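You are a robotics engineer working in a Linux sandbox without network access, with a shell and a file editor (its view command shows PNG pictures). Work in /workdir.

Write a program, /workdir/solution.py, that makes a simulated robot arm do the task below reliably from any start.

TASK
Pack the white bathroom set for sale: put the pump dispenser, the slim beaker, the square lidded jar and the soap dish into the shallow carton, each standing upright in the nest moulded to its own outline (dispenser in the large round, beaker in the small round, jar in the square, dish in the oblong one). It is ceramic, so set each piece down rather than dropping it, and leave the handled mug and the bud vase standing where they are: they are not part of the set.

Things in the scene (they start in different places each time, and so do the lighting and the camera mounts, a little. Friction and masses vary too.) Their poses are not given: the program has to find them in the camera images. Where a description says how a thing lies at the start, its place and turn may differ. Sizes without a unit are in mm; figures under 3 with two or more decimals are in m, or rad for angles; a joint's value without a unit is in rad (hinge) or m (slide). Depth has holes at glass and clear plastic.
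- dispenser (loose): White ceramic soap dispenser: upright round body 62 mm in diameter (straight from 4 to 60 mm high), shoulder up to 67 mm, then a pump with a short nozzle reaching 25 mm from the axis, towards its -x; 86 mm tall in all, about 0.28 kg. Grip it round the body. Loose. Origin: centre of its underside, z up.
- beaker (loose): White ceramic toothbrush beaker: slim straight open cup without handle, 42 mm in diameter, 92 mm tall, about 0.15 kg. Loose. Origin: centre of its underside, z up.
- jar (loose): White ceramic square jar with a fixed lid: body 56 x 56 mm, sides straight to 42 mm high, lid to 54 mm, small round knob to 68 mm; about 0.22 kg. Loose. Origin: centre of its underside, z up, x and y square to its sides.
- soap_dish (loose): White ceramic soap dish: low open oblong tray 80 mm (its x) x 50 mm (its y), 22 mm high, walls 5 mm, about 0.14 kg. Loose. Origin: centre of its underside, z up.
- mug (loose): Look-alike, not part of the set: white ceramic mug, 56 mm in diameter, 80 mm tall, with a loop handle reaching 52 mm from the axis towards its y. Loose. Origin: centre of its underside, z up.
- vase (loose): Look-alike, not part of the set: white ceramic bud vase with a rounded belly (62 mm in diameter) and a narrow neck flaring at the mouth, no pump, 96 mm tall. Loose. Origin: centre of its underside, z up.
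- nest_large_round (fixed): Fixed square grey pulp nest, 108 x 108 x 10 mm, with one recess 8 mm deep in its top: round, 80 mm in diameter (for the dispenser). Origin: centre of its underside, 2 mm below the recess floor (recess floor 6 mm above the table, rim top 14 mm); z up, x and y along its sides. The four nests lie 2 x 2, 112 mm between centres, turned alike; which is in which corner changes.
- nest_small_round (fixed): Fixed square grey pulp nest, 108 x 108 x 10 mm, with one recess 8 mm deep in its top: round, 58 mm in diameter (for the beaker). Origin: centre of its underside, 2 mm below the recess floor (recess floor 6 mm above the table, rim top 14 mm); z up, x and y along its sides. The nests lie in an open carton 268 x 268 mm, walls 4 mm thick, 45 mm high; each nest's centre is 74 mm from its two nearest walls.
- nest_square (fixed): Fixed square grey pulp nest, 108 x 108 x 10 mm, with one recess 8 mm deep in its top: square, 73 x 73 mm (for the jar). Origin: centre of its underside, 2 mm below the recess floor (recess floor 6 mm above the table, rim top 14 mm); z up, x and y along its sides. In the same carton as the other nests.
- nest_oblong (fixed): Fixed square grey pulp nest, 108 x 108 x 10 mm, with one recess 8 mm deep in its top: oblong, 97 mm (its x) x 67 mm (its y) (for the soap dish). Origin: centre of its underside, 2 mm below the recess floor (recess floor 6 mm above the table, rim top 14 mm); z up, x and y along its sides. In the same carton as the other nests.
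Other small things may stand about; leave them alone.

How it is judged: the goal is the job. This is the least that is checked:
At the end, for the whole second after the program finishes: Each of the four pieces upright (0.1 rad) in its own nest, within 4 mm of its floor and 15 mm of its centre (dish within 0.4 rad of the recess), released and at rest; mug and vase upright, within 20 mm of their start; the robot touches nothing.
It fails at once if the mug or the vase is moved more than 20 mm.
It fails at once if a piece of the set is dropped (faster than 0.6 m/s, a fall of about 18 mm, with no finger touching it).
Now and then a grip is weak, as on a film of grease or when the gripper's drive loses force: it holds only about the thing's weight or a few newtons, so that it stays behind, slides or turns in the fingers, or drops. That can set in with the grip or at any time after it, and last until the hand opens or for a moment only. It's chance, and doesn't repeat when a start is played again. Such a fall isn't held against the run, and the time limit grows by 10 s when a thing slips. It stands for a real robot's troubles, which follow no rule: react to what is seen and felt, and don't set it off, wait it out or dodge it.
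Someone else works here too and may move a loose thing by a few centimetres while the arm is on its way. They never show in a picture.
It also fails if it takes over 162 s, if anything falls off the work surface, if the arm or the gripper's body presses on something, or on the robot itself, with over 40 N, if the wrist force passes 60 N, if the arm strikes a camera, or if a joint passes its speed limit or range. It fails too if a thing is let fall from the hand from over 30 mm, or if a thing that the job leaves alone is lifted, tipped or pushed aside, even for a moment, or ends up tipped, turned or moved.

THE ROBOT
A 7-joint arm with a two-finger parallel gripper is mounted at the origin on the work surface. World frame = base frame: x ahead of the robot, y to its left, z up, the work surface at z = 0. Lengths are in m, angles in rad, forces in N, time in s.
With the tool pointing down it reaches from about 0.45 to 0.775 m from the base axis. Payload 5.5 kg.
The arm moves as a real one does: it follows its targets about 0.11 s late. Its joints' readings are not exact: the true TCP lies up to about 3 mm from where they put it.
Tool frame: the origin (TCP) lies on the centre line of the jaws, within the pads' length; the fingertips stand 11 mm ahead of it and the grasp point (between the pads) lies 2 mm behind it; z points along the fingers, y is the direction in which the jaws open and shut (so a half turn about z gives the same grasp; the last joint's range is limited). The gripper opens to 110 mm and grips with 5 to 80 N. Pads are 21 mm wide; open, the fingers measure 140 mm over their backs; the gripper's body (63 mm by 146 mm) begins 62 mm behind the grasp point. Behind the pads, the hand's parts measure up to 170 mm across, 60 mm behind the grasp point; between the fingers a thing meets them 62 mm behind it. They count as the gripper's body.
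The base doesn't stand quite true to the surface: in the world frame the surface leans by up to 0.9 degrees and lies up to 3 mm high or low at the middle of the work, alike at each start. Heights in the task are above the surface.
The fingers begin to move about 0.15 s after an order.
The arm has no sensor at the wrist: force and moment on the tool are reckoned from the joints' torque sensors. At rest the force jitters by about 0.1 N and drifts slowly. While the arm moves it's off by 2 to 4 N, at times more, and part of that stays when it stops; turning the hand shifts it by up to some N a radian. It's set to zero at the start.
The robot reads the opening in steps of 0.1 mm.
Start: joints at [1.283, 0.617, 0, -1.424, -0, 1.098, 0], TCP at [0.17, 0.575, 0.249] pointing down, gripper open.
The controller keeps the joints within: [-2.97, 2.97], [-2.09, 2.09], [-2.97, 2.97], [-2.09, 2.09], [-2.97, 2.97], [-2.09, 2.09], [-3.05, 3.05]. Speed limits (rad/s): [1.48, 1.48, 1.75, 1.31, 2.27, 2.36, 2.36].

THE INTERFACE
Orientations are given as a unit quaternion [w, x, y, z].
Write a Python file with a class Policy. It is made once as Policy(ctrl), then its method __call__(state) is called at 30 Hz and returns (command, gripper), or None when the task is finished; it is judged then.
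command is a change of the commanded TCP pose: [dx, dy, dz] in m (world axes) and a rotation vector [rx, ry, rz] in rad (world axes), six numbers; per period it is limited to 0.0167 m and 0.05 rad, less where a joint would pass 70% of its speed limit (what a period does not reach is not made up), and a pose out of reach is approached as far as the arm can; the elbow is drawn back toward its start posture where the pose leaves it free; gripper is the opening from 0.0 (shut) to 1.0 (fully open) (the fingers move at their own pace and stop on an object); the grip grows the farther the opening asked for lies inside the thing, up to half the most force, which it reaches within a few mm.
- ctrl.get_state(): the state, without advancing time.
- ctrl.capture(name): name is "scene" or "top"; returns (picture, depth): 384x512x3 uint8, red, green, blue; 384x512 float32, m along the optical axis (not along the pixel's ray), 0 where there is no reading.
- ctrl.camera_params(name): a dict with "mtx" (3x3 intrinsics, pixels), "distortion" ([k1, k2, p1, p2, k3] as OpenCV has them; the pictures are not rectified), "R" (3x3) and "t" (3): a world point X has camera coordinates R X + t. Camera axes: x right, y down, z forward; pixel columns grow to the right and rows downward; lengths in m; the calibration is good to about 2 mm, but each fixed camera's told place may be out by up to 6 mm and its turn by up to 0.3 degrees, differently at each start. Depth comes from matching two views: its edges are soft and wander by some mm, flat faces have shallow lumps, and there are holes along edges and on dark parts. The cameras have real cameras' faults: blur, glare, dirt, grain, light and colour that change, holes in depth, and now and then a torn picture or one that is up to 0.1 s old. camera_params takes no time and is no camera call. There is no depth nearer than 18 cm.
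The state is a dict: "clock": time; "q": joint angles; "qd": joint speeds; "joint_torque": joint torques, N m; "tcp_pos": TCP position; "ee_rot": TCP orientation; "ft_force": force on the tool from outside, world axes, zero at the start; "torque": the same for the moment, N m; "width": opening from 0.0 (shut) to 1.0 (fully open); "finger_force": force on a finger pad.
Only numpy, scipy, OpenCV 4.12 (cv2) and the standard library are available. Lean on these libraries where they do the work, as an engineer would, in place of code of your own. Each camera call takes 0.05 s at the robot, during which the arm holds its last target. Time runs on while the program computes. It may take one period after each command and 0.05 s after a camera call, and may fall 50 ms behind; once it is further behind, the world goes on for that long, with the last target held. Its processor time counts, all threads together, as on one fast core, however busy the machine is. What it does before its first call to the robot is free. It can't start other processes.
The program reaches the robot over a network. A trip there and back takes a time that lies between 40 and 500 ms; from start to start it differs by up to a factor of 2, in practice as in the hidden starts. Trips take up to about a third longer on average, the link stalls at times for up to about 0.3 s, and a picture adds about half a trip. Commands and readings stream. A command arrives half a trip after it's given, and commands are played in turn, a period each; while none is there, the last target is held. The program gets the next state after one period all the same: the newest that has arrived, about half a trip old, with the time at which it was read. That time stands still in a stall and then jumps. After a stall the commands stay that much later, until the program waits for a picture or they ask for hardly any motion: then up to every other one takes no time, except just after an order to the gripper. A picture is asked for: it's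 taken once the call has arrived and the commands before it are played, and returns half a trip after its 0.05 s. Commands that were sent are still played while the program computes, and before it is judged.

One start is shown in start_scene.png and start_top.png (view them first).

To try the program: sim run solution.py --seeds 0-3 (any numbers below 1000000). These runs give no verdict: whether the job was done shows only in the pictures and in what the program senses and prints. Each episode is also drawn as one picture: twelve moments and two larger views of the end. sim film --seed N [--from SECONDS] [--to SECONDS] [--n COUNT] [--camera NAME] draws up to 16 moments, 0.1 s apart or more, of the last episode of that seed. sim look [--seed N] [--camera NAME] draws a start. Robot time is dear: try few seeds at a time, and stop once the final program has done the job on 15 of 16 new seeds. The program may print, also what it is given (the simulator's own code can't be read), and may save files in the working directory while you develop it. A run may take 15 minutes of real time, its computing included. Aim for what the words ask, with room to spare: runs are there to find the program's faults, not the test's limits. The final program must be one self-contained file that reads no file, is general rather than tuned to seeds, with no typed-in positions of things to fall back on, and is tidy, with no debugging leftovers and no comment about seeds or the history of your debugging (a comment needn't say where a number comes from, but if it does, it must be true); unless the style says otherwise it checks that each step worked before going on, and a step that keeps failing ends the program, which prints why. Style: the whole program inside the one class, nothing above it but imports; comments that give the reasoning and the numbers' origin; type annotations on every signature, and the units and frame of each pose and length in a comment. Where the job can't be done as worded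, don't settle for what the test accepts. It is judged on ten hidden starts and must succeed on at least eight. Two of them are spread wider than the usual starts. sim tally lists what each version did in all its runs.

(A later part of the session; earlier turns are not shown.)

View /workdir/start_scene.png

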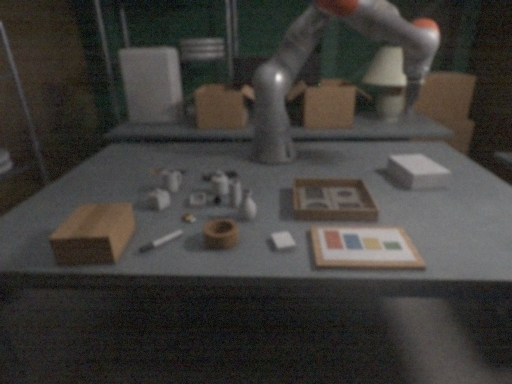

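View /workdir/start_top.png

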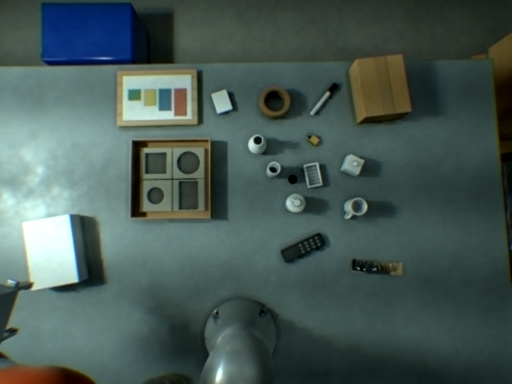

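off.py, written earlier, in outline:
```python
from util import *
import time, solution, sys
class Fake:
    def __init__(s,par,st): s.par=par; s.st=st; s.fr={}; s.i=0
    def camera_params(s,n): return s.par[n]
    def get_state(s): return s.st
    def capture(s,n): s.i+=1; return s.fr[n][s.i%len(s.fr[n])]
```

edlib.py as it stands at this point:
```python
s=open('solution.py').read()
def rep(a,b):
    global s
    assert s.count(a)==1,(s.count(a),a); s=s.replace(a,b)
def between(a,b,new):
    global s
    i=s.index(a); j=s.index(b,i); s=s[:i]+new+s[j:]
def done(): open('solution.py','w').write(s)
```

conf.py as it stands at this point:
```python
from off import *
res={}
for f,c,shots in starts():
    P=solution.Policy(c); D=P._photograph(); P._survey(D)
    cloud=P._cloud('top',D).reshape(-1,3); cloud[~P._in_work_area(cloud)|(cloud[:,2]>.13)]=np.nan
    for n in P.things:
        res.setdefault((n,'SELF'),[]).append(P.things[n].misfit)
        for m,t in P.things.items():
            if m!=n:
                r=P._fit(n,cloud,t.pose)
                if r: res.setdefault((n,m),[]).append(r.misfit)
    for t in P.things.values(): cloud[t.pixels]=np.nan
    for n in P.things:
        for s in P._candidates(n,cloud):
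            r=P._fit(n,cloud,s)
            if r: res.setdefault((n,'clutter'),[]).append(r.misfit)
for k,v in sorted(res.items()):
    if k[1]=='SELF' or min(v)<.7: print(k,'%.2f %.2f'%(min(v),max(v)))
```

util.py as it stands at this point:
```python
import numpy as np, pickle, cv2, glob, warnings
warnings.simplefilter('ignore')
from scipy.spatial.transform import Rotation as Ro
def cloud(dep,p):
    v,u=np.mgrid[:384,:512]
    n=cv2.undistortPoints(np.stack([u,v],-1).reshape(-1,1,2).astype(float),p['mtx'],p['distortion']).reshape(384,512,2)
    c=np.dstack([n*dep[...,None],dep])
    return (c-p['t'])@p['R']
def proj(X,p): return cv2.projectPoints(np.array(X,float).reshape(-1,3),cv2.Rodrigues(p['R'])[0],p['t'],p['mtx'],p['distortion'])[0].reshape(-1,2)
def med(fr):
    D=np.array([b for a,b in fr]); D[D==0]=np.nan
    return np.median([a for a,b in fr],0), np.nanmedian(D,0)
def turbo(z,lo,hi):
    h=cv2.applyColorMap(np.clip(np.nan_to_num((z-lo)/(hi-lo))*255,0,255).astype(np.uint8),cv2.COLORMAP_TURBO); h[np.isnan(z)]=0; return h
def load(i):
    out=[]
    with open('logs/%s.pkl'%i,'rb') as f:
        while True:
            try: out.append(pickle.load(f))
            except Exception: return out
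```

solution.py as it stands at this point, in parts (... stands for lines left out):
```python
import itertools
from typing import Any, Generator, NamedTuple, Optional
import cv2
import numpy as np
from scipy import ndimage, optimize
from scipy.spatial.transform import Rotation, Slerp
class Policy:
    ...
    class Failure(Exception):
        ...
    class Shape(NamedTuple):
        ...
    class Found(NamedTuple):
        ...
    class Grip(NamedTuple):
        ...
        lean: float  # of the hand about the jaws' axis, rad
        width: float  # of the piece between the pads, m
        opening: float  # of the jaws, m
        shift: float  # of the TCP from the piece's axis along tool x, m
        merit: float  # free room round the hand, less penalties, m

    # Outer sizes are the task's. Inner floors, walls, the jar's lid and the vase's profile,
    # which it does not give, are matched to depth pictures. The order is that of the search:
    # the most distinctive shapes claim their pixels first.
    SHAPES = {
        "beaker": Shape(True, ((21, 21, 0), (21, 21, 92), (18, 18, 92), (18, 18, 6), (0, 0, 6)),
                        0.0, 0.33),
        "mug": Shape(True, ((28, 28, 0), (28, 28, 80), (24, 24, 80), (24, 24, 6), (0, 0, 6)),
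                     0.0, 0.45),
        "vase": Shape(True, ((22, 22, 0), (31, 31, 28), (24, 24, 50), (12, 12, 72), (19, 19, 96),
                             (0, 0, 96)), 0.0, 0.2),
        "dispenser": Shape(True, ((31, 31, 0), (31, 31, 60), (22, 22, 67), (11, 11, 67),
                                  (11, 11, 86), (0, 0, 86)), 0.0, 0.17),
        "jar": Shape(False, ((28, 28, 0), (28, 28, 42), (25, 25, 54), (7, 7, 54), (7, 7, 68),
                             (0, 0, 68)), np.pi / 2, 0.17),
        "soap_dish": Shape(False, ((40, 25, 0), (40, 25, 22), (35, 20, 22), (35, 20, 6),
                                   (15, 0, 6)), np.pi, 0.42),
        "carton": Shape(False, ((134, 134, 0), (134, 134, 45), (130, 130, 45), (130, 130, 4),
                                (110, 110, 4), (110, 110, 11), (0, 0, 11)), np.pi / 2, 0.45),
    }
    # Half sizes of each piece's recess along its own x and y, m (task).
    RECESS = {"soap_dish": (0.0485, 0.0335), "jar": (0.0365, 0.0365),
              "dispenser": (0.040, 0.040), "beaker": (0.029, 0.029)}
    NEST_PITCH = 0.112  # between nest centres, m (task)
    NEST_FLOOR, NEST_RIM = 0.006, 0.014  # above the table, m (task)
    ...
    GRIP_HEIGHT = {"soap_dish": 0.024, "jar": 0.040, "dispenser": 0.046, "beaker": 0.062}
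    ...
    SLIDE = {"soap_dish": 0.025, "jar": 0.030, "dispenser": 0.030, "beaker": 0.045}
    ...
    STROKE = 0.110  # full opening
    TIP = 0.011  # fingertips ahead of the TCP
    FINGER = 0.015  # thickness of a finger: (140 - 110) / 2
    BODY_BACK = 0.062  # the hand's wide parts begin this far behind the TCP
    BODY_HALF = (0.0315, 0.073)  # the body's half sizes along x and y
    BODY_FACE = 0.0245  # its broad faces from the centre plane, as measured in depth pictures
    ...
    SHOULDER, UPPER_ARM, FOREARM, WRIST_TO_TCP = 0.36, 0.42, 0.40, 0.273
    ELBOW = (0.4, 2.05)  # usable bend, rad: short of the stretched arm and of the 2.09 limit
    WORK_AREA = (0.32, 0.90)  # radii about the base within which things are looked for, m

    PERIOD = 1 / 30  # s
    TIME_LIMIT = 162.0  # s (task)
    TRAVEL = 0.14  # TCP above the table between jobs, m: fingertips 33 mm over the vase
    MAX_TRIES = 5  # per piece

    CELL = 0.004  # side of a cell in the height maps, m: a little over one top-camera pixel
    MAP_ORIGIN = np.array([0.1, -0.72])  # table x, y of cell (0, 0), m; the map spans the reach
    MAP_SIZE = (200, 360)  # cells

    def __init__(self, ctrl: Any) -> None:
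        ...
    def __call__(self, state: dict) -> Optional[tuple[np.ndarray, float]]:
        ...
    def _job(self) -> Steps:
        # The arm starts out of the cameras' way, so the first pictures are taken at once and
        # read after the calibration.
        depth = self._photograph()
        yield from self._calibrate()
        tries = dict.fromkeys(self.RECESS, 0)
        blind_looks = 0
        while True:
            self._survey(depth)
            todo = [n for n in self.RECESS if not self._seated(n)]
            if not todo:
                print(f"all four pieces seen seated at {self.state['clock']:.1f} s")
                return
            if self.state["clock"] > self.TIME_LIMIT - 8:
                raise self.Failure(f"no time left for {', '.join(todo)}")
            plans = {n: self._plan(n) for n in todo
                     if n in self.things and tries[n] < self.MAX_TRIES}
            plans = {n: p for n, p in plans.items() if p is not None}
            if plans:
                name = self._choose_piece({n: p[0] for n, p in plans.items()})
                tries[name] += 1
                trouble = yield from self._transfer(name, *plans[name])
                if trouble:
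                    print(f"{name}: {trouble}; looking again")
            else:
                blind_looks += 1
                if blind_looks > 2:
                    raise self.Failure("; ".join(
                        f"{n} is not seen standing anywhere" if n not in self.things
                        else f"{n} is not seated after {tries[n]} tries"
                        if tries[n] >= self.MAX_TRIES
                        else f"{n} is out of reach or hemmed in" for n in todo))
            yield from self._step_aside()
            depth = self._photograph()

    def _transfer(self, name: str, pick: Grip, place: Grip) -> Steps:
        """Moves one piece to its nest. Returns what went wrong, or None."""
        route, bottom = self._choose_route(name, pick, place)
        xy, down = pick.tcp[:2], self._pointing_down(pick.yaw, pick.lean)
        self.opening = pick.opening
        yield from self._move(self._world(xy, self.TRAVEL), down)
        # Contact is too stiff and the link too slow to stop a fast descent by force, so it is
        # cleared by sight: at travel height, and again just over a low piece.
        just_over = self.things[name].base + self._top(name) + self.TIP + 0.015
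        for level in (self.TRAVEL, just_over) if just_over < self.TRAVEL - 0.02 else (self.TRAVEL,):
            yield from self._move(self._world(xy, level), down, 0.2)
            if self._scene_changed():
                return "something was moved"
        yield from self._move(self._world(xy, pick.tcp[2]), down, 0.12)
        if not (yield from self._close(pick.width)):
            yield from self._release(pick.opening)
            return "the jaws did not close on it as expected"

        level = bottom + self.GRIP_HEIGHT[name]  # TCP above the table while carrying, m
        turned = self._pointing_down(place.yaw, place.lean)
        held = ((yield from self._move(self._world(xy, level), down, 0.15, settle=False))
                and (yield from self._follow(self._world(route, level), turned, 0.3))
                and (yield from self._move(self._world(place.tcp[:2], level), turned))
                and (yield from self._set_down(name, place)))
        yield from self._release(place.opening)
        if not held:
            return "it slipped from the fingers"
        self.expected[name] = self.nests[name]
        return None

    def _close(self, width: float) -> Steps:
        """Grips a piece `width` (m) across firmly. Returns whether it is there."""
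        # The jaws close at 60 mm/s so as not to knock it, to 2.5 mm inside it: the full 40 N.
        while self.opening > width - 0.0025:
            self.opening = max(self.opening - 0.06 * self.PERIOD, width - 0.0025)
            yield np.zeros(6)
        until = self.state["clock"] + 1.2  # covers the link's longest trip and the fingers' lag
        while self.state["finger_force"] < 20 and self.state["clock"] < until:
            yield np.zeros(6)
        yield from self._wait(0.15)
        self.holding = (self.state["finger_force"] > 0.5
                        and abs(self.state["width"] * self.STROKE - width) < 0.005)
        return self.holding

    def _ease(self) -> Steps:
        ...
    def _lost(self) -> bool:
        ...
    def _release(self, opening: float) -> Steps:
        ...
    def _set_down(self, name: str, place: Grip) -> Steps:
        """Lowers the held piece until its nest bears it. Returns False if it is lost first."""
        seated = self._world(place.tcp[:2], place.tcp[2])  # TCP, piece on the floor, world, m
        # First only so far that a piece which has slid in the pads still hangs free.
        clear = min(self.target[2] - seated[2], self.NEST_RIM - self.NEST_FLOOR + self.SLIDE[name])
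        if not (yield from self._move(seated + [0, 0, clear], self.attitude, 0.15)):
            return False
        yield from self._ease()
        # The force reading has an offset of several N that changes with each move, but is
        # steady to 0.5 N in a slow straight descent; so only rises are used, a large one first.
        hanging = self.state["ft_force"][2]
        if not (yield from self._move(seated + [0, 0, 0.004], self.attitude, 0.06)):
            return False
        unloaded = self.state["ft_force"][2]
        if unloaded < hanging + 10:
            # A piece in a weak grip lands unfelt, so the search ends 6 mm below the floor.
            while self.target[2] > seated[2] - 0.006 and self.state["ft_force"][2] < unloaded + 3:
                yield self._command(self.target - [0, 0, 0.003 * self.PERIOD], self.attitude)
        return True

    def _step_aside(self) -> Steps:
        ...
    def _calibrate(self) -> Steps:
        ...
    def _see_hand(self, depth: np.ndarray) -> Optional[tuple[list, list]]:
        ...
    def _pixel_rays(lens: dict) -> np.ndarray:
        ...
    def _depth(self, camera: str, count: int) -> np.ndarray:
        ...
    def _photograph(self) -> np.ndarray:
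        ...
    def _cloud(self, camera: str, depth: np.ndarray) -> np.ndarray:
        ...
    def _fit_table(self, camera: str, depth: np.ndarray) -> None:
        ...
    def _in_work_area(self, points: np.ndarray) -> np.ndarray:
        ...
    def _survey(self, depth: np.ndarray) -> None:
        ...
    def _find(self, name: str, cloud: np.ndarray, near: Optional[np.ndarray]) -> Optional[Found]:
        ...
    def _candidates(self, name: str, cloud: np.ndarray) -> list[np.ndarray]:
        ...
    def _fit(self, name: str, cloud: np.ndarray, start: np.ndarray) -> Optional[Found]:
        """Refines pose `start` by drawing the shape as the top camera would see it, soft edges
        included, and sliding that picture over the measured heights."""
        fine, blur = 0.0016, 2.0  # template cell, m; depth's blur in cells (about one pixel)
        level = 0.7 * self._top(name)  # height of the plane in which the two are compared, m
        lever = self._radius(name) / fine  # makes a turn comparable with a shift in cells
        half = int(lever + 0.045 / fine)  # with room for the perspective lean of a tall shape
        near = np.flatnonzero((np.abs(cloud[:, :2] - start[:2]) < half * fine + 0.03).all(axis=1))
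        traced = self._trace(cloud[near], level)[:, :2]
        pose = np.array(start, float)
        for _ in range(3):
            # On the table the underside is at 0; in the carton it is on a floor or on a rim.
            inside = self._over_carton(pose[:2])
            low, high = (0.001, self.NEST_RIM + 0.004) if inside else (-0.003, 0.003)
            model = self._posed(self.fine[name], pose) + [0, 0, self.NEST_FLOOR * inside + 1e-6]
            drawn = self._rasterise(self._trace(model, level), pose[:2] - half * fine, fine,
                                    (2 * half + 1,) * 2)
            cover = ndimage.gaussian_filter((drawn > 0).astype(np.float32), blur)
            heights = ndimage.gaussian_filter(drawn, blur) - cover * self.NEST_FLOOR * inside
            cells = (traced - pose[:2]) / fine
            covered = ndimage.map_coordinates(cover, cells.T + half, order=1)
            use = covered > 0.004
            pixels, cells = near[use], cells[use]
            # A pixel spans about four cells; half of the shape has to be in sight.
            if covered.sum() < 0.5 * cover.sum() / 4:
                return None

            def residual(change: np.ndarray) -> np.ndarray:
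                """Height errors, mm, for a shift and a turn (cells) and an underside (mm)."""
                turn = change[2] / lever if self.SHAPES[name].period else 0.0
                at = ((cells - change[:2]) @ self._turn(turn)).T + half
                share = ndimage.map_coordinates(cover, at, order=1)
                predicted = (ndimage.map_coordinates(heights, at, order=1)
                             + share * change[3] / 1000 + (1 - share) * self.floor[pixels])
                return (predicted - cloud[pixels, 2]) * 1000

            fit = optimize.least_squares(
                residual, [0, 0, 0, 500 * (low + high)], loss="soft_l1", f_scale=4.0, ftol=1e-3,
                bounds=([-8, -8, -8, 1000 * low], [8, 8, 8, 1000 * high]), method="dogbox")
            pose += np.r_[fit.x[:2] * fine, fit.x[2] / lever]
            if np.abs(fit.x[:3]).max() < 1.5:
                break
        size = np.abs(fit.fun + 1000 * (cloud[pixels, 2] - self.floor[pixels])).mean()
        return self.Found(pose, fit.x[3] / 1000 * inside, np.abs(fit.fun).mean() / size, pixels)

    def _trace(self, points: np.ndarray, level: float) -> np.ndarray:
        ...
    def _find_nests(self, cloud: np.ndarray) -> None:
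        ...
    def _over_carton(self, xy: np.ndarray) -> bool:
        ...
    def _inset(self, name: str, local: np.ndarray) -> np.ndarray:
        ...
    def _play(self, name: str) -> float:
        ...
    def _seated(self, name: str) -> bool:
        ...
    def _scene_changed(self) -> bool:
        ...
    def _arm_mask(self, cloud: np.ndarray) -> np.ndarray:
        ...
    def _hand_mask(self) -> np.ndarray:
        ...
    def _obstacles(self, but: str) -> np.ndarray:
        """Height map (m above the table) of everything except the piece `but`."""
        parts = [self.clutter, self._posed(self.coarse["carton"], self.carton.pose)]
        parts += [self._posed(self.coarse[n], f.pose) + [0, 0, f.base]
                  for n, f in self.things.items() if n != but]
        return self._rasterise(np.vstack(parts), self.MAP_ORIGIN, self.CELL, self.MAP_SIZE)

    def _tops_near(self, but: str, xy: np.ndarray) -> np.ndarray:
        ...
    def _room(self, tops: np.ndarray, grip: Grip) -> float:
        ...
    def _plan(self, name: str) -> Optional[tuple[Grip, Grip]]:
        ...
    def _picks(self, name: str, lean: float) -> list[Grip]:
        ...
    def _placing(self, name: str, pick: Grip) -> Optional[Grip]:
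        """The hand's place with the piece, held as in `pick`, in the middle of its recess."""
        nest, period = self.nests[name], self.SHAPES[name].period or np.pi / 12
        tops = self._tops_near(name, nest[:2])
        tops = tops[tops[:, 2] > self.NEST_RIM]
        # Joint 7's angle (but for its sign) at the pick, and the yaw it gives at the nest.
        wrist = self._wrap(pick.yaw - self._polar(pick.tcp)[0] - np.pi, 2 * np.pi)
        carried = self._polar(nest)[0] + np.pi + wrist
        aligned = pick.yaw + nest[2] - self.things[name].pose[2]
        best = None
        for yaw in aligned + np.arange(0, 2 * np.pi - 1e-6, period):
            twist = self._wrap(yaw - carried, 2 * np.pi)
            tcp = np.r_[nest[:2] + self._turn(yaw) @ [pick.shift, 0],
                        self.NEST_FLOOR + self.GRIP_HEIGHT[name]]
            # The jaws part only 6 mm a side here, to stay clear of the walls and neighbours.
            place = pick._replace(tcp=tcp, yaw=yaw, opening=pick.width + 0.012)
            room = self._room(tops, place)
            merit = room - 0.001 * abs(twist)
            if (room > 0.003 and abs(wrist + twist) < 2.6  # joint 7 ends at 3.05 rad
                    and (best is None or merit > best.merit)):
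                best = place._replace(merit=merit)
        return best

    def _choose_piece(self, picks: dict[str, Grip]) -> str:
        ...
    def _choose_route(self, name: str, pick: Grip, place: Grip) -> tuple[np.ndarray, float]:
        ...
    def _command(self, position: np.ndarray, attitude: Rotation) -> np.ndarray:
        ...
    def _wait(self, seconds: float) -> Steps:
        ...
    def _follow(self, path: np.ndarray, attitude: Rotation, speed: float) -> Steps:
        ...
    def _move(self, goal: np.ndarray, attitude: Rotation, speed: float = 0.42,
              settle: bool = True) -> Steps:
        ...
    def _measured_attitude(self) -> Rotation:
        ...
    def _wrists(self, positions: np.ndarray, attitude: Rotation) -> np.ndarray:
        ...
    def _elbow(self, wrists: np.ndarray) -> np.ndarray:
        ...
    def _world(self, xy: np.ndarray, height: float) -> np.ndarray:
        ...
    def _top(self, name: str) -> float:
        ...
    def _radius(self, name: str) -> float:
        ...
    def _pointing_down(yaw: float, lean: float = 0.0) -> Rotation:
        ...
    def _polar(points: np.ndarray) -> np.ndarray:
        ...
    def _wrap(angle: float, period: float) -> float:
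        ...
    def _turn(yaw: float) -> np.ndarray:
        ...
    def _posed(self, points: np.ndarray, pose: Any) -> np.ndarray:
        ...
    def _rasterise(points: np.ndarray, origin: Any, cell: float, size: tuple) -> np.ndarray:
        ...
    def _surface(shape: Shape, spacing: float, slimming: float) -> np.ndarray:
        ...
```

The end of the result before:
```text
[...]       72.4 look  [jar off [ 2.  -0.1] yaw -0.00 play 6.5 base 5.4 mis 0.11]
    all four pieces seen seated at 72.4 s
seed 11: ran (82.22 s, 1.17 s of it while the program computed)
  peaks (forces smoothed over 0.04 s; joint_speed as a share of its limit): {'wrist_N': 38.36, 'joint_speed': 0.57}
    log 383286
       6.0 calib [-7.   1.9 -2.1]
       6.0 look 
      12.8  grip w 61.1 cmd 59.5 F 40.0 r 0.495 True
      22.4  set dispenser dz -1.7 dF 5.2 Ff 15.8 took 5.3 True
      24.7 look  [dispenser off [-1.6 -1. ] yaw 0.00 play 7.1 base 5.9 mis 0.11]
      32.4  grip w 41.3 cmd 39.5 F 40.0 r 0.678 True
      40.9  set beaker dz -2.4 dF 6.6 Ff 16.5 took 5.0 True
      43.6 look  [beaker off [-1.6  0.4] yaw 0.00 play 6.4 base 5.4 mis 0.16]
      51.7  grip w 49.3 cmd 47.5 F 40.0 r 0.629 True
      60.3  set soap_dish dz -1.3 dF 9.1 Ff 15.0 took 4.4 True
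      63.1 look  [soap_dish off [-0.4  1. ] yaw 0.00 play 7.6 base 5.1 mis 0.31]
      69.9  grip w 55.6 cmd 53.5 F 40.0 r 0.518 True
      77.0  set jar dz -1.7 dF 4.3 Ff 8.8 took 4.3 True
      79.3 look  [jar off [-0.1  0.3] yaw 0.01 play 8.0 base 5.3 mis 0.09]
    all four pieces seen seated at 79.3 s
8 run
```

```bash
cd /workdir; cat > conv.py <<'E'
from off import *
rng=np.random.default_rng(0); res={}; t=time.time()
for f,c,shots in list(starts())[:10]:
    P=solution.Policy(c); D=P._photograph(); P._survey(D)
    cloud=P._cloud('top',D).reshape(-1,3)
    for n,th in P.things.items():
        ps=np.array([P._fit(n,cloud,th.pose+rng.uniform(-1,1,3)*[.004,.004,.12]).pose for k in range(6)])
        res.setdefault(n,[]).append(np.r_[ps.std(0)*[1e3,1e3,1],th.misfit])
for k,v in res.items(): print(k,np.mean(v,0),np.max(v,0))
print(time.time()-t)
E
OMP_NUM_THREADS=1 python3 conv.py
python3 - <<'E'
from edlib import *
rep("cover = ndimage.gaussian_filter((drawn > 0).astype(np.float32), blur)","cover = ndimage.gaussian_filter((drawn > 0).astype(float), blur)")
rep("heights = ndimage.gaussian_filter(drawn, blur) - cover * self.NEST_FLOOR * inside","heights = ndimage.gaussian_filter(drawn.astype(float), blur)\n            heights -= cover * self.NEST_FLOOR * inside")
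done()
E
OMP_NUM_THREADS=1 python3 conv.py;  OMP_NUM_THREADS=1 python3 conf.py
```

```text
beaker [0.483 0.492 0.065 0.185] [0.843 0.916 0.093 0.274]
mug [0.581 0.538 0.059 0.231] [1.09  0.886 0.08  0.313]
vase [0.62  0.653 0.062 0.116] [1.159 1.229 0.08  0.178]
dispenser [0.589 0.602 0.064 0.104] [1.144 0.979 0.074 0.128]
jar [0.683 0.661 0.041 0.107] [1.141 1.065 0.07  0.138]
soap_dish [1.01  0.934 0.04  0.316] [1.971 1.395 0.067 0.363]
29.83748745918274
beaker [0.028 0.026 0.065 0.172] [0.059 0.051 0.093 0.269]
mug [0.026 0.026 0.059 0.211] [0.04  0.054 0.08  0.302]
vase [0.023 0.03  0.062 0.097] [0.043 0.07  0.08  0.137]
dispenser [0.008 0.007 0.064 0.094] [0.015 0.012 0.074 0.109]
jar [0.021 0.021 0.001 0.094] [0.057 0.06  0.002 0.108]
soap_dish [0.019 0.02  0.001 0.274] [0.051 0.041 0.001 0.336]
18.59066152572632
('beaker', 'SELF') 0.10 0.27
('beaker', 'clutter') 0.67 1.45
('beaker', 'dispenser') 0.57 1.84
('beaker', 'jar') 0.48 1.08
('beaker', 'mug') 0.66 0.94
('beaker', 'vase') 0.48 2.07
('dispenser', 'SELF') 0.08 0.12
('dispenser', 'beaker') 0.41 0.67
('dispenser', 'clutter') 0.48 0.90
('dispenser', 'jar') 0.25 0.31
('dispenser', 'mug') 0.42 0.64
('dispenser', 'vase') 0.20 0.34
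('jar', 'SELF') 0.08 0.11
('jar', 'beaker') 0.47 0.62
('jar', 'clutter') 0.68 1.26
('jar', 'dispenser') 0.29 0.38
('jar', 'mug') 0.49 0.67
('jar', 'vase') 0.36 0.45
('mug', 'SELF') 0.16 0.33
('mug', 'beaker') 0.67 0.86
('mug', 'dispenser') 0.52 1.25
('mug', 'jar') 0.60 0.97
('mug', 'vase') 0.62 1.46
('soap_dish', 'SELF') 0.24 0.34
('soap_dish', 'clutter') 0.48 0.81
('vase', 'SELF') 0.07 0.14
('vase', 'beaker') 0.34 0.63
('vase', 'clutter') 0.52 0.87
('vase', 'dispenser') 0.24 0.33
('vase', 'jar') 0.34 0.40
('vase', 'mug') 0.55 0.74
```

```bash
cd /workdir; cat > nestm.py <<'E'
from off import *
import itertools
from scipy import ndimage as ni
for f,c,shots in starts():
    P=solution.Policy(c); D=P._photograph(); P._survey(D)
    pts=P._cloud('top',D).reshape(-1,3)[P.carton.pixels]; g=np.median([a for a,b in c.fr['top']],0).mean(2).ravel()[P.carton.pixels]
    names=list(P.RECESS); out=[]
    for mode in 'dc':
        L=[]
        for dy in (0,np.pi/2):
            cost=np.zeros((4,4))
            for i,n in enumerate(names):
                for j,m in enumerate(names):
                    ne=P.nests[m]; loc=(pts[:,:2]-ne[:2])@P._turn(ne[2]+dy); k=(abs(loc)<.052).all(1); rim=np.clip(.5-P._inset(n,loc[k])/.008,0,1)
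                    cost[i,j]=np.var(pts[k,2]-rim*.008)*1e6 if mode=='d' else -np.corrcoef(rim,g[k])[0,1]
            L+=[(round(float(cost[range(4),p].sum()),2),p,round(dy,1)) for p in itertools.permutations(range(4))]
        L.sort(); out+=[L[0],round(L[1][0]-L[0][0],2),L[1][1:]]
    print(*out)
E
OMP_NUM_THREADS=1 python3 nestm.py
cat > trig.py <<'E'
from util import *
for i,t in ((326434,7.5),(709903,7.6),(665871,5.4),(527417,24.1)):
    L=load(i); d=[r for r in L if r[0]=='survey'][0][1]['dispenser'][0]
    S=[r[1] for r in L if r[0]=='st' and r[1]['clock']<=t]; print([ (round(float(np.linalg.norm(s['tcp_pos']-[d[0],d[1],0])),3),round(float(np.linalg.norm(s['tcp_pos'][:2]-d[:2])),3)) for s in S[-30::7]+S[-1:]], S[-1]['tcp_pos'])
E
python3 trig.py
```

```text
(19.5, (0, 1, 2, 3), 0) 4.02 ((0, 2, 1, 3), 0) (-3.52, (0, 1, 2, 3), 0) 0.23 ((0, 2, 1, 3), 0)
(21.06, (0, 1, 2, 3), 0) 4.45 ((0, 2, 1, 3), 0) (-3.36, (0, 1, 2, 3), 0) 0.23 ((0, 2, 1, 3), 0)
(18.16, (0, 1, 2, 3), 0) 4.45 ((0, 2, 1, 3), 0) (-3.33, (0, 1, 2, 3), 0) 0.21 ((0, 2, 1, 3), 0)
(20.22, (0, 1, 2, 3), 0) 4.42 ((0, 2, 1, 3), 0) (-3.44, (0, 1, 2, 3), 0) 0.24 ((0, 2, 1, 3), 0)
(19.21, (0, 1, 2, 3), 0) 3.14 ((0, 2, 1, 3), 0) (-3.39, (0, 1, 2, 3), 0) 0.2 ((0, 2, 1, 3), 0)
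(19.83, (0, 1, 2, 3), 0) 4.94 ((0, 2, 1, 3), 0) (-3.55, (0, 1, 2, 3), 0) 0.21 ((0, 2, 1, 3), 0)
(22.7, (0, 1, 2, 3), 0) 4.37 ((0, 2, 1, 3), 0) (-3.36, (0, 1, 2, 3), 0) 0.24 ((0, 2, 1, 3), 0)
(18.37, (0, 1, 2, 3), 0) 4.41 ((0, 2, 1, 3), 0) (-3.53, (0, 1, 2, 3), 0) 0.22 ((0, 2, 1, 3), 0)
(18.05, (0, 1, 2, 3), 0) 3.87 ((0, 2, 1, 3), 0) (-3.63, (0, 1, 2, 3), 0) 0.23 ((0, 2, 1, 3), 0)
(20.31, (0, 1, 2, 3), 0) 3.21 ((0, 2, 1, 3), 0) (-3.69, (0, 1, 2, 3), 0) 0.21 ((0, 2, 1, 3), 0)
(19.16, (0, 1, 2, 3), 0) 5.27 ((0, 2, 1, 3), 0) (-3.64, (0, 1, 2, 3), 0) 0.25 ((0, 2, 1, 3), 0)
(18.76, (0, 1, 2, 3), 0) 5.4 ((0, 2, 1, 3), 0) (-3.32, (0, 1, 2, 3), 0) 0.23 ((0, 2, 1, 3), 0)
(20.37, (0, 1, 2, 3), 0) 3.31 ((0, 2, 1, 3), 0) (-3.71, (0, 1, 2, 3), 0) 0.23 ((0, 2, 1, 3), 0)
(19.82, (0, 1, 2, 3), 0) 4.94 ((0, 2, 1, 3), 0) (-3.61, (0, 1, 2, 3), 0) 0.22 ((0, 2, 1, 3), 0)
(18.53, (0, 1, 2, 3), 0) 3.49 ((0, 2, 1, 3), 0) (-3.28, (0, 1, 2, 3), 0) 0.22 ((0, 2, 1, 3), 0)
(19.16, (0, 1, 2, 3), 0) 4.9 ((0, 2, 1, 3), 0) (-3.71, (0, 1, 2, 3), 0) 0.22 ((0, 2, 1, 3), 0)
(22.72, (0, 1, 2, 3), 0) 3.35 ((0, 2, 1, 3), 0) (-3.22, (0, 1, 2, 3), 0) 0.19 ((0, 2, 1, 3), 0)
(19.25, (0, 1, 2, 3), 0) 3.33 ((0, 2, 1, 3), 0) (-3.49, (0, 1, 2, 3), 0) 0.21 ((0, 2, 1, 3), 0)
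(19.88, (0, 1, 2, 3), 0) 3.92 ((0, 2, 1, 3), 0) (-3.64, (0, 1, 2, 3), 0) 0.22 ((0, 2, 1, 3), 0)
(18.21, (0, 1, 2, 3), 0) 4.03 ((0, 2, 1, 3), 0) (-3.62, (0, 1, 2, 3), 0) 0.2 ((0, 2, 1, 3), 0)
[(0.256, 0.191), (0.233, 0.16), (0.226, 0.149), (0.225, 0.148), (0.211, 0.131), (0.209, 0.128)] [ 0.54402868 -0.01525268  0.16514928]
[(0.358, 0.315), (0.348, 0.304), (0.347, 0.302), (0.331, 0.287), (0.31, 0.265), (0.307, 0.262)] [ 0.53810531 -0.0391159   0.16091114]
[(0.303, 0.25), (0.279, 0.222), (0.25, 0.183), (0.224, 0.146), (0.205, 0.114), (0.203, 0.11)] [0.57667802 0.01838924 0.16999209]
[(0.521, 0.484), (0.432, 0.393), (0.345, 0.303), (0.26, 0.212), (0.202, 0.147), (0.198, 0.143)] [ 0.448183   -0.22652283  0.13778867]
```

```bash
cd /workdir; python3 - <<'E'
from edlib import *
rep("0.0, 0.33),","0.0, 0.38),"); rep("0.0, 0.45),","0.0, 0.44),"); rep("(0, 0, 96)), 0.0, 0.2)","(0, 0, 96)), 0.0, 0.19)"); rep("np.pi / 2, 0.17)","np.pi / 2, 0.2)")
rep('''    # which it does not give, are matched to depth pictures. The order is that of the search:
    # the most distinctive shapes claim their pixels first.''','''    # which it does not give, are estimated from depth pictures; the carton's nests are one slab
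    # at about their mean height. Each misfit limit lies between the worst true match and the best
    # false one measured. The order is that of the search: distinctive shapes claim pixels first.''')
between('        # Contact is too stiff and the link','        level = bottom +','''        # Contact is too stiff and the link too slow to stop a fast descent by force, so it is
        # cleared by sight: at travel height, just over the piece, and before the jaws close.
        just_over = self.things[name].base + self._top(name) + self.TIP + 0.015
        for level in (self.TRAVEL, min(just_over, self.TRAVEL), pick.tcp[2]):
            yield from self._move(self._world(xy, level), down, 0.12)
            if self._scene_changed():
                return "something was moved"
        if not (yield from self._close(pick.width)):
            yield from self._release(pick.opening)
            return "the jaws did not close firmly on it"

''')
rep('''        held = ((yield from self._move(self._world(xy, level), down, 0.15, settle=False))
                and (yield''','''        held = yield from self._move(self._world(xy, level), down, 0.15)
        if held and self.state["finger_force"] < self.FIRM:
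            yield from self._set_down(name, pick)
            yield from self._release(pick.opening)
            return "the grip went weak, so it was put back"
        held = (held
                and (yield''')
rep('''    MAX_TRIES = 5''','''    FIRM = 25.0  # pad force, N, under which a grip ordered at 40 N counts as weak
    MAX_TRIES = 5''')
rep('''self.state["finger_force"] < 20 and self.state["clock"] < until''','''self.state["finger_force"] < self.FIRM and self.state["clock"] < until''')
rep('''self.holding = (self.state["finger_force"] > 0.5''','''self.holding = (self.state["finger_force"] > self.FIRM''')
rep('''Returns whether it is there."""''','''Returns whether that worked."""''')
rep('''        """Lowers the held piece until its nest bears it. Returns False if it is lost first."""''','''        """Lowers the held piece at `place` until it is borne. Returns False if it is lost first."""''')
rep('''        tops = tops[tops[:, 2] > self.NEST_RIM]
''','''        tops = tops[tops[:, 2] > self.NEST_RIM]
        if (self._inset(name, (tops[:, :2] - nest[:2]) @ self._turn(nest[2])) > 0.006).sum() > 4:
            return None  # something else has fallen into the recess and has to go first
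''')
rep('''        parts = [self.clutter, self._posed(self.coarse["carton"], self.carton.pose)]
''','''        carton = self._posed(self.coarse["carton"], self.carton.pose)
        carton[:, 2] = carton[:, 2].clip(self.NEST_RIM - 1e-4)
        parts = [self.clutter, carton]
''')
rep("self.TIME_LIMIT - 8:","self.TIME_LIMIT - 12:  # the least that a transfer takes")
done()
E
cat > inj.py <<'E'

_Dev=Policy
class Policy(_Dev):
    def __init__(s,c):
        _Dev.__init__(s,c); s.mode={632697:'rim',741610:'weak',326434:'lean',709903:'drop'}.get(s.rec.id,'drop'); s.done=set(); print('MODE',s.mode)
        if s.mode=='lean': s.ELBOW=(1.25,1.72)
    def _transfer(s,n,a,b):
        s.first=n not in s.done; s.n=n
        if s.mode=='rim' and s.first:
            b=b._replace(tcp=b.tcp+{'jar':[.012,.003,0],'beaker':[0,.013,0],'dispenser':[-.013,0,0],'soap_dish':[0,-.012,0]}[n])
        r=yield from _Dev._transfer(s,n,a,b)
        if r!='something was moved': s.done.add(n)
        return r
    def _close(s,w):
        r=yield from _Dev._close(s,w)
        if s.mode=='weak' and s.first: s.opening=s.state['width']*.11+(.001 if len(s.done)%2 else -.00005)
        return r
    def _follow(s,path,att,v):
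        g=_Dev._follow(s,path,att,v); k=0
        while True:
            try: c=next(g)
            except StopIteration as e: return e.value
            k+=1
            if s.mode=='drop' and s.holding and v==.3 and s.first and k==14: s.opening=s.state['width']*.11+.002; s.say('DROP',s.n,s.target.round(3))
            yield c
E
cat solution.py devtail.py inj.py > devi.py; sim run devi.py --seeds 0-3 | grep -v -e printed
```

```text
seed 0: ran (99.94 s, 2.05 s of it while the program computed)
  peaks (forces smoothed over 0.04 s; joint_speed as a share of its limit): {'wrist_N': 46.51, 'joint_speed': 0.49}
    log 632697
    MODE rim
       5.8 calib [1.6 1.2 0.4]
       5.8 look 
       5.8 go soap_dish merit 14.5/9.4 lean 0.00 open 104 shift 0 [ 0.58  -0.126  0.024]
      13.3  grip w 79.3 cmd 77.5 F 40.0 r 0.594 True
      20.2  set soap_dish dz 1.8 dF 12.3 Ff 12.1 took 3.2 True
      24.5 look  [soap_dish off [  0.8 -10.3] yaw 0.02 play -1.9 base 11.0 mis 0.27]
      24.5 go soap_dish merit 12.7/15.0 lean 0.00 open 74 shift 0 [0.404 0.271 0.035]
      32.2  grip w 49.5 cmd 47.5 F 39.7 r 0.486 True
      36.8  set soap_dish dz 3.9 dF 17.5 Ff 16.9 took 3.0 True
      39.5 look  [soap_dish off [-0.6 -0.3] yaw 0.01 play 7.8 base 5.6 mis 0.30]
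      39.5 go beaker merit 16.5/14.9 lean 0.00 open 66 shift 0 [ 0.468 -0.269  0.062]
      47.0  grip w 41.7 cmd 39.5 F 40.0 r 0.540 True
      55.1   RESYNC 2 [0.542 0.369 0.075]
      55.1  set beaker dz 4.0 dF 42.8 Ff 20.5 took 3.9 True
      58.7   RESYNC 2 [0.335 0.498 0.24 ]
      58.7 look  MISSING beaker
      58.7 go dispenser merit 16.5/15.0 lean 0.00 open 86 shift 0 [ 0.419 -0.447  0.046]
      67.4  grip w 60.9 cmd 59.5 F 40.0 r 0.613 True
      75.8   RESYNC 2 [0.422 0.389 0.059]
      75.8  set dispenser dz 4.0 dF 32.2 Ff 20.3 took 3.7 True
      79.3   RESYNC 2 [0.335 0.498 0.24 ]
      79.3 look  MISSING beaker [dispenser off [-9.1  1.4] yaw 0.00 play -0.2 base 10.4 mis 0.12]
      79.3 go dispenser merit 16.4/15.0 lean 0.00 open 86 shift 0 [0.426 0.39  0.056]
      85.4  grip w 61.6 cmd 59.5 F 39.7 r 0.578 True
      88.3  set dispenser dz 3.8 dF 3.4 Ff 17.6 took 1.5 True
      90.4 look  MISSING beaker [dispenser off [-4.3  0.3] yaw 0.00 play 4.7 base 5.7 mis 0.09]
      93.7 look  MISSING beaker
      97.0 look  MISSING beaker
    stopped at 97.0 s: jar is out of reach or hemmed in; beaker is not seen standing anywhere
seed 1: ran (126.67 s, 1.45 s of it while the program computed)
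  peaks (forces smoothed over 0.04 s; joint_speed as a share of its limit): {'wrist_N': 23.73, 'joint_speed': 0.57}
    log 741610
    MODE weak
       5.3 calib [-3.3  7.4 -4.5]
       5.3 look 
       5.3 go jar merit 16.2/14.4 lean 0.00 open 80 shift 0 [0.686 0.015 0.04 ]
      12.1  grip w 55.6 cmd 53.5 F 40.0 r 0.686 True
      16.4  set jar dz -0.8 dF 4.7 Ff 12.3 took 3.3 True
    jar: the grip went weak, so it was put back; looking again
      19.3 look 
      19.3 go jar merit 16.2/14.5 lean 0.00 open 80 shift 0 [0.686 0.015 0.04 ]
      25.4  grip w 55.7 cmd 53.5 F 39.8 r 0.686 True
      32.0  set jar dz -1.7 dF 3.6 Ff 12.9 took 4.2 True
      34.5 look  [jar off [0.2 0.2] yaw 0.00 play 8.1 base 6.2 mis 0.09]
      34.5 go dispenser merit 16.5/14.9 lean 0.00 open 86 shift 0 [ 0.473 -0.164  0.046]
      41.2  grip w 61.5 cmd 59.5 F 23.1 r 0.500 False
    dispenser: the jaws did not close firmly on it; looking again
      44.4 look 
      44.4 go dispenser merit 16.4/14.9 lean 0.00 open 86 shift 0 [ 0.473 -0.161  0.046]
      50.9  grip w 60.9 cmd 59.5 F 40.0 r 0.500 True
      57.7  set dispenser dz -2.1 dF 6.5 Ff 13.4 took 4.0 True
      60.0 look  [dispenser off [-0.3  1.3] yaw 0.00 play 7.7 base 4.8 mis 0.10]
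      60.0 go beaker merit 16.5/14.9 lean 0.00 open 66 shift 0 [ 0.555 -0.254  0.062]
      66.7  grip w 41.4 cmd 39.5 F 40.0 r 0.610 True
      71.6  set beaker dz -0.7 dF 5.9 Ff 12.8 took 3.8 True
    beaker: the grip went weak, so it was put back; looking again
      75.0 look 
      75.0 go beaker merit 16.5/14.9 lean 0.00 open 66 shift 0 [ 0.555 -0.254  0.062]
      81.6  grip w 41.4 cmd 39.5 F 40.0 r 0.610 True
      92.2  set beaker dz -2.9 dF 5.3 Ff 15.9 took 5.9 True
      94.1 look  [beaker off [-2.7 -1.4] yaw 0.00 play 5.0 base 5.4 mis 0.16]
      94.1 go soap_dish merit 16.0/13.8 lean 0.00 open 74 shift 0 [ 0.361 -0.426  0.024]
     101.5  grip w 49.5 cmd 47.5 F 39.9 r 0.559 True
     101.8   LOST at [ 0.361 -0.426  0.019]
    soap_dish: it slipped from the fingers; looking again
     105.6 look 
     105.6 go soap_dish merit 16.0/13.8 lean 0.00 open 74 shift 0 [ 0.362 -0.427  0.024]
     113.0  grip w 49.6 cmd 47.5 F 39.6 r 0.560 True
     122.0  set soap_dish dz -3.8 dF 3.1 Ff 16.9 took 4.8 True
     124.1 look  [soap_dish off [-3.1  0.7] yaw -0.06 play 4.3 base 5.6 mis 0.26]
    all four pieces seen seated at 124.1 s
seed 2: ran (77.16 s, 1.86 s of it while the program computed)
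  peaks (forces smoothed over 0.04 s; joint_speed as a share of its limit): {'wrist_N': 23.03, 'joint_speed': 0.7}; upsets: ['dispenser was moved 19 mm at 14.9 s']
    log 326434
    MODE lean
       5.6 calib [3.  2.8 0. ]
       5.6 look 
       5.6 go beaker merit 16.5/13.1 lean -0.15 open 66 shift 0 [ 0.594 -0.268  0.062]
      13.1  grip w 40.6 cmd 39.5 F 40.0 r 0.651 True
      21.1  set beaker dz -1.7 dF 9.5 Ff 7.9 took 4.6 True
      24.7 look  [beaker off [-0.1  1. ] yaw 0.00 play 7.0 base 6.9 mis 0.15] MOVED dispenser [17.2 -8.3] mis 0.08
      24.7 go dispenser merit 16.5/14.9 lean 0.30 open 86 shift 0 [ 0.455 -0.096  0.046]
      31.7  grip w 61.3 cmd 59.5 F 40.0 r 0.465 True
      38.1  set dispenser dz -1.1 dF 9.6 Ff 15.2 took 4.0 True
      40.4 look  [dispenser off [-0.6  1.7] yaw 0.00 play 7.2 base 6.9 mis 0.07]
      40.4 go jar merit 13.0/14.8 lean -0.30 open 80 shift 0 [ 0.697 -0.167  0.04 ]
      47.4  grip w 55.6 cmd 53.5 F 40.0 r 0.717 True
      54.1  set jar dz -1.1 dF 3.4 Ff 8.7 took 3.8 True
      57.9   RESYNC 2 [0.448 0.399 0.24 ]
      57.9 look  [jar off [-0.1  0.1] yaw -0.01 play 8.0 base 4.4 mis 0.09]
      57.9 go soap_dish merit 13.2/13.8 lean 0.30 open 74 shift -15 [ 0.427 -0.258  0.024]
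      65.0  grip w 49.5 cmd 47.5 F 40.0 r 0.499 True
      72.0  set soap_dish dz -1.8 dF 3.6 Ff 11.4 took 4.1 True
      74.6 look  [soap_dish off [-0.4 -0.2] yaw 0.01 play 7.8 base 5.7 mis 0.30]
    all four pieces seen seated at 74.6 s
seed 3: ran (103.1 s, 2.02 s of it while the program computed)
  peaks (forces smoothed over 0.04 s; joint_speed as a share of its limit): {'wrist_N': 31.1, 'joint_speed': 0.62}; upsets: ['dispenser was moved 25 mm at 7.4 s']
    log 709903
    MODE drop
       5.5 calib [-0.2 -2.7  1.5]
       5.5 look 
       5.5 go jar merit 16.2/14.4 lean 0.00 open 80 shift 0 [ 0.476 -0.119  0.04 ]
       8.4 CHANGED at z 0.140
    jar: something was moved; looking again
      10.6 look  MOVED dispenser [-12.9  20.7] mis 0.07
      10.6 go jar merit 16.2/14.4 lean 0.00 open 80 shift 0 [ 0.477 -0.119  0.04 ]
      17.2  grip w 55.6 cmd 53.5 F 39.9 r 0.491 True
      17.7   LOST at [ 0.477 -0.119  0.068]
    jar: it slipped from the fingers; looking again
      20.3 look 
      20.3 go jar merit 16.2/14.4 lean 0.00 open 80 shift 0 [ 0.477 -0.119  0.04 ]
      26.6  grip w 55.6 cmd 53.5 F 39.9 r 0.492 True
      32.2  set jar dz 1.0 dF 5.6 Ff 11.0 took 3.0 True
      34.6 look  [jar off [ 1.8 -1.9] yaw -0.06 play 4.8 base 4.5 mis 0.11]
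      34.6 go beaker merit 16.5/14.9 lean 0.00 open 66 shift 0 [ 0.625 -0.135  0.062]
      41.2  grip w 41.7 cmd 39.5 F 40.0 r 0.639 True
      42.7 DROP beaker [ 0.567 -0.069  0.153]
      43.0   LOST at [ 0.553 -0.05   0.153]
    beaker: it slipped from the fingers; looking again
      45.1 look  MISSING beaker
      45.1 go dispenser merit 16.5/14.9 lean 0.00 open 86 shift 0 [ 0.498 -0.279  0.046]
      51.9  grip w 60.9 cmd 59.5 F 40.0 r 0.571 True
      53.3 DROP dispenser [ 0.538 -0.188  0.125]
      53.6   LOST at [ 0.542 -0.175  0.125]
    dispenser: it slipped from the fingers; looking again
      56.0 look  MISSING beaker MISSING dispenser
      56.0 go soap_dish merit 16.0/14.0 lean 0.00 open 74 shift 0 [ 0.6   -0.355  0.024]
      63.5  grip w 49.2 cmd 47.5 F 39.8 r 0.697 True
      64.8 DROP soap_dish [ 0.635 -0.263  0.094]
      65.1   LOST at [ 0.639 -0.245  0.094]
    soap_dish: it slipped from the fingers; looking again
      68.1 look  MISSING beaker MISSING dispenser MOVED soap_dish [ 45.7 153.8] mis 0.24
      68.1 go soap_dish merit 16.1/14.1 lean 0.00 open 74 shift 0 [ 0.646 -0.202  0.024]
      75.3  grip w 49.2 cmd 47.5 F 40.0 r 0.677 True
      75.7   LOST at [ 0.646 -0.202  0.039]
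    soap_dish: it slipped from the fingers; looking again
      78.6 look  MISSING beaker MISSING dispenser
      78.6 go soap_dish merit 16.1/14.1 lean 0.00 open 74 shift 0 [ 0.646 -0.202  0.024]
      85.7  grip w 49.2 cmd 47.5 F 40.0 r 0.677 True
      92.0  set soap_dish dz -0.2 dF 8.2 Ff 17.6 took 3.7 True
      94.7 look  MISSING beaker MISSING dispenser [soap_dish off [-0.2 -1.3] yaw 0.01 play 7.0 base 5.6 mis 0.30]
      97.7 look  MISSING beaker MISSING dispenser
     100.4 look  MISSING beaker MISSING dispenser
    stopped at 100.4 s: dispenser is not seen standing anywhere; beaker is not seen standing anywhere
seed 0 drawn, picture: /workdir/pics/film_50_0.png
seed 1 drawn, picture: /workdir/pics/film_50_1.png
seed 2 drawn, picture: /workdir/pics/film_50_2.png
seed 3 drawn, picture: /workdir/pics/film_50_3.png
4 run
```

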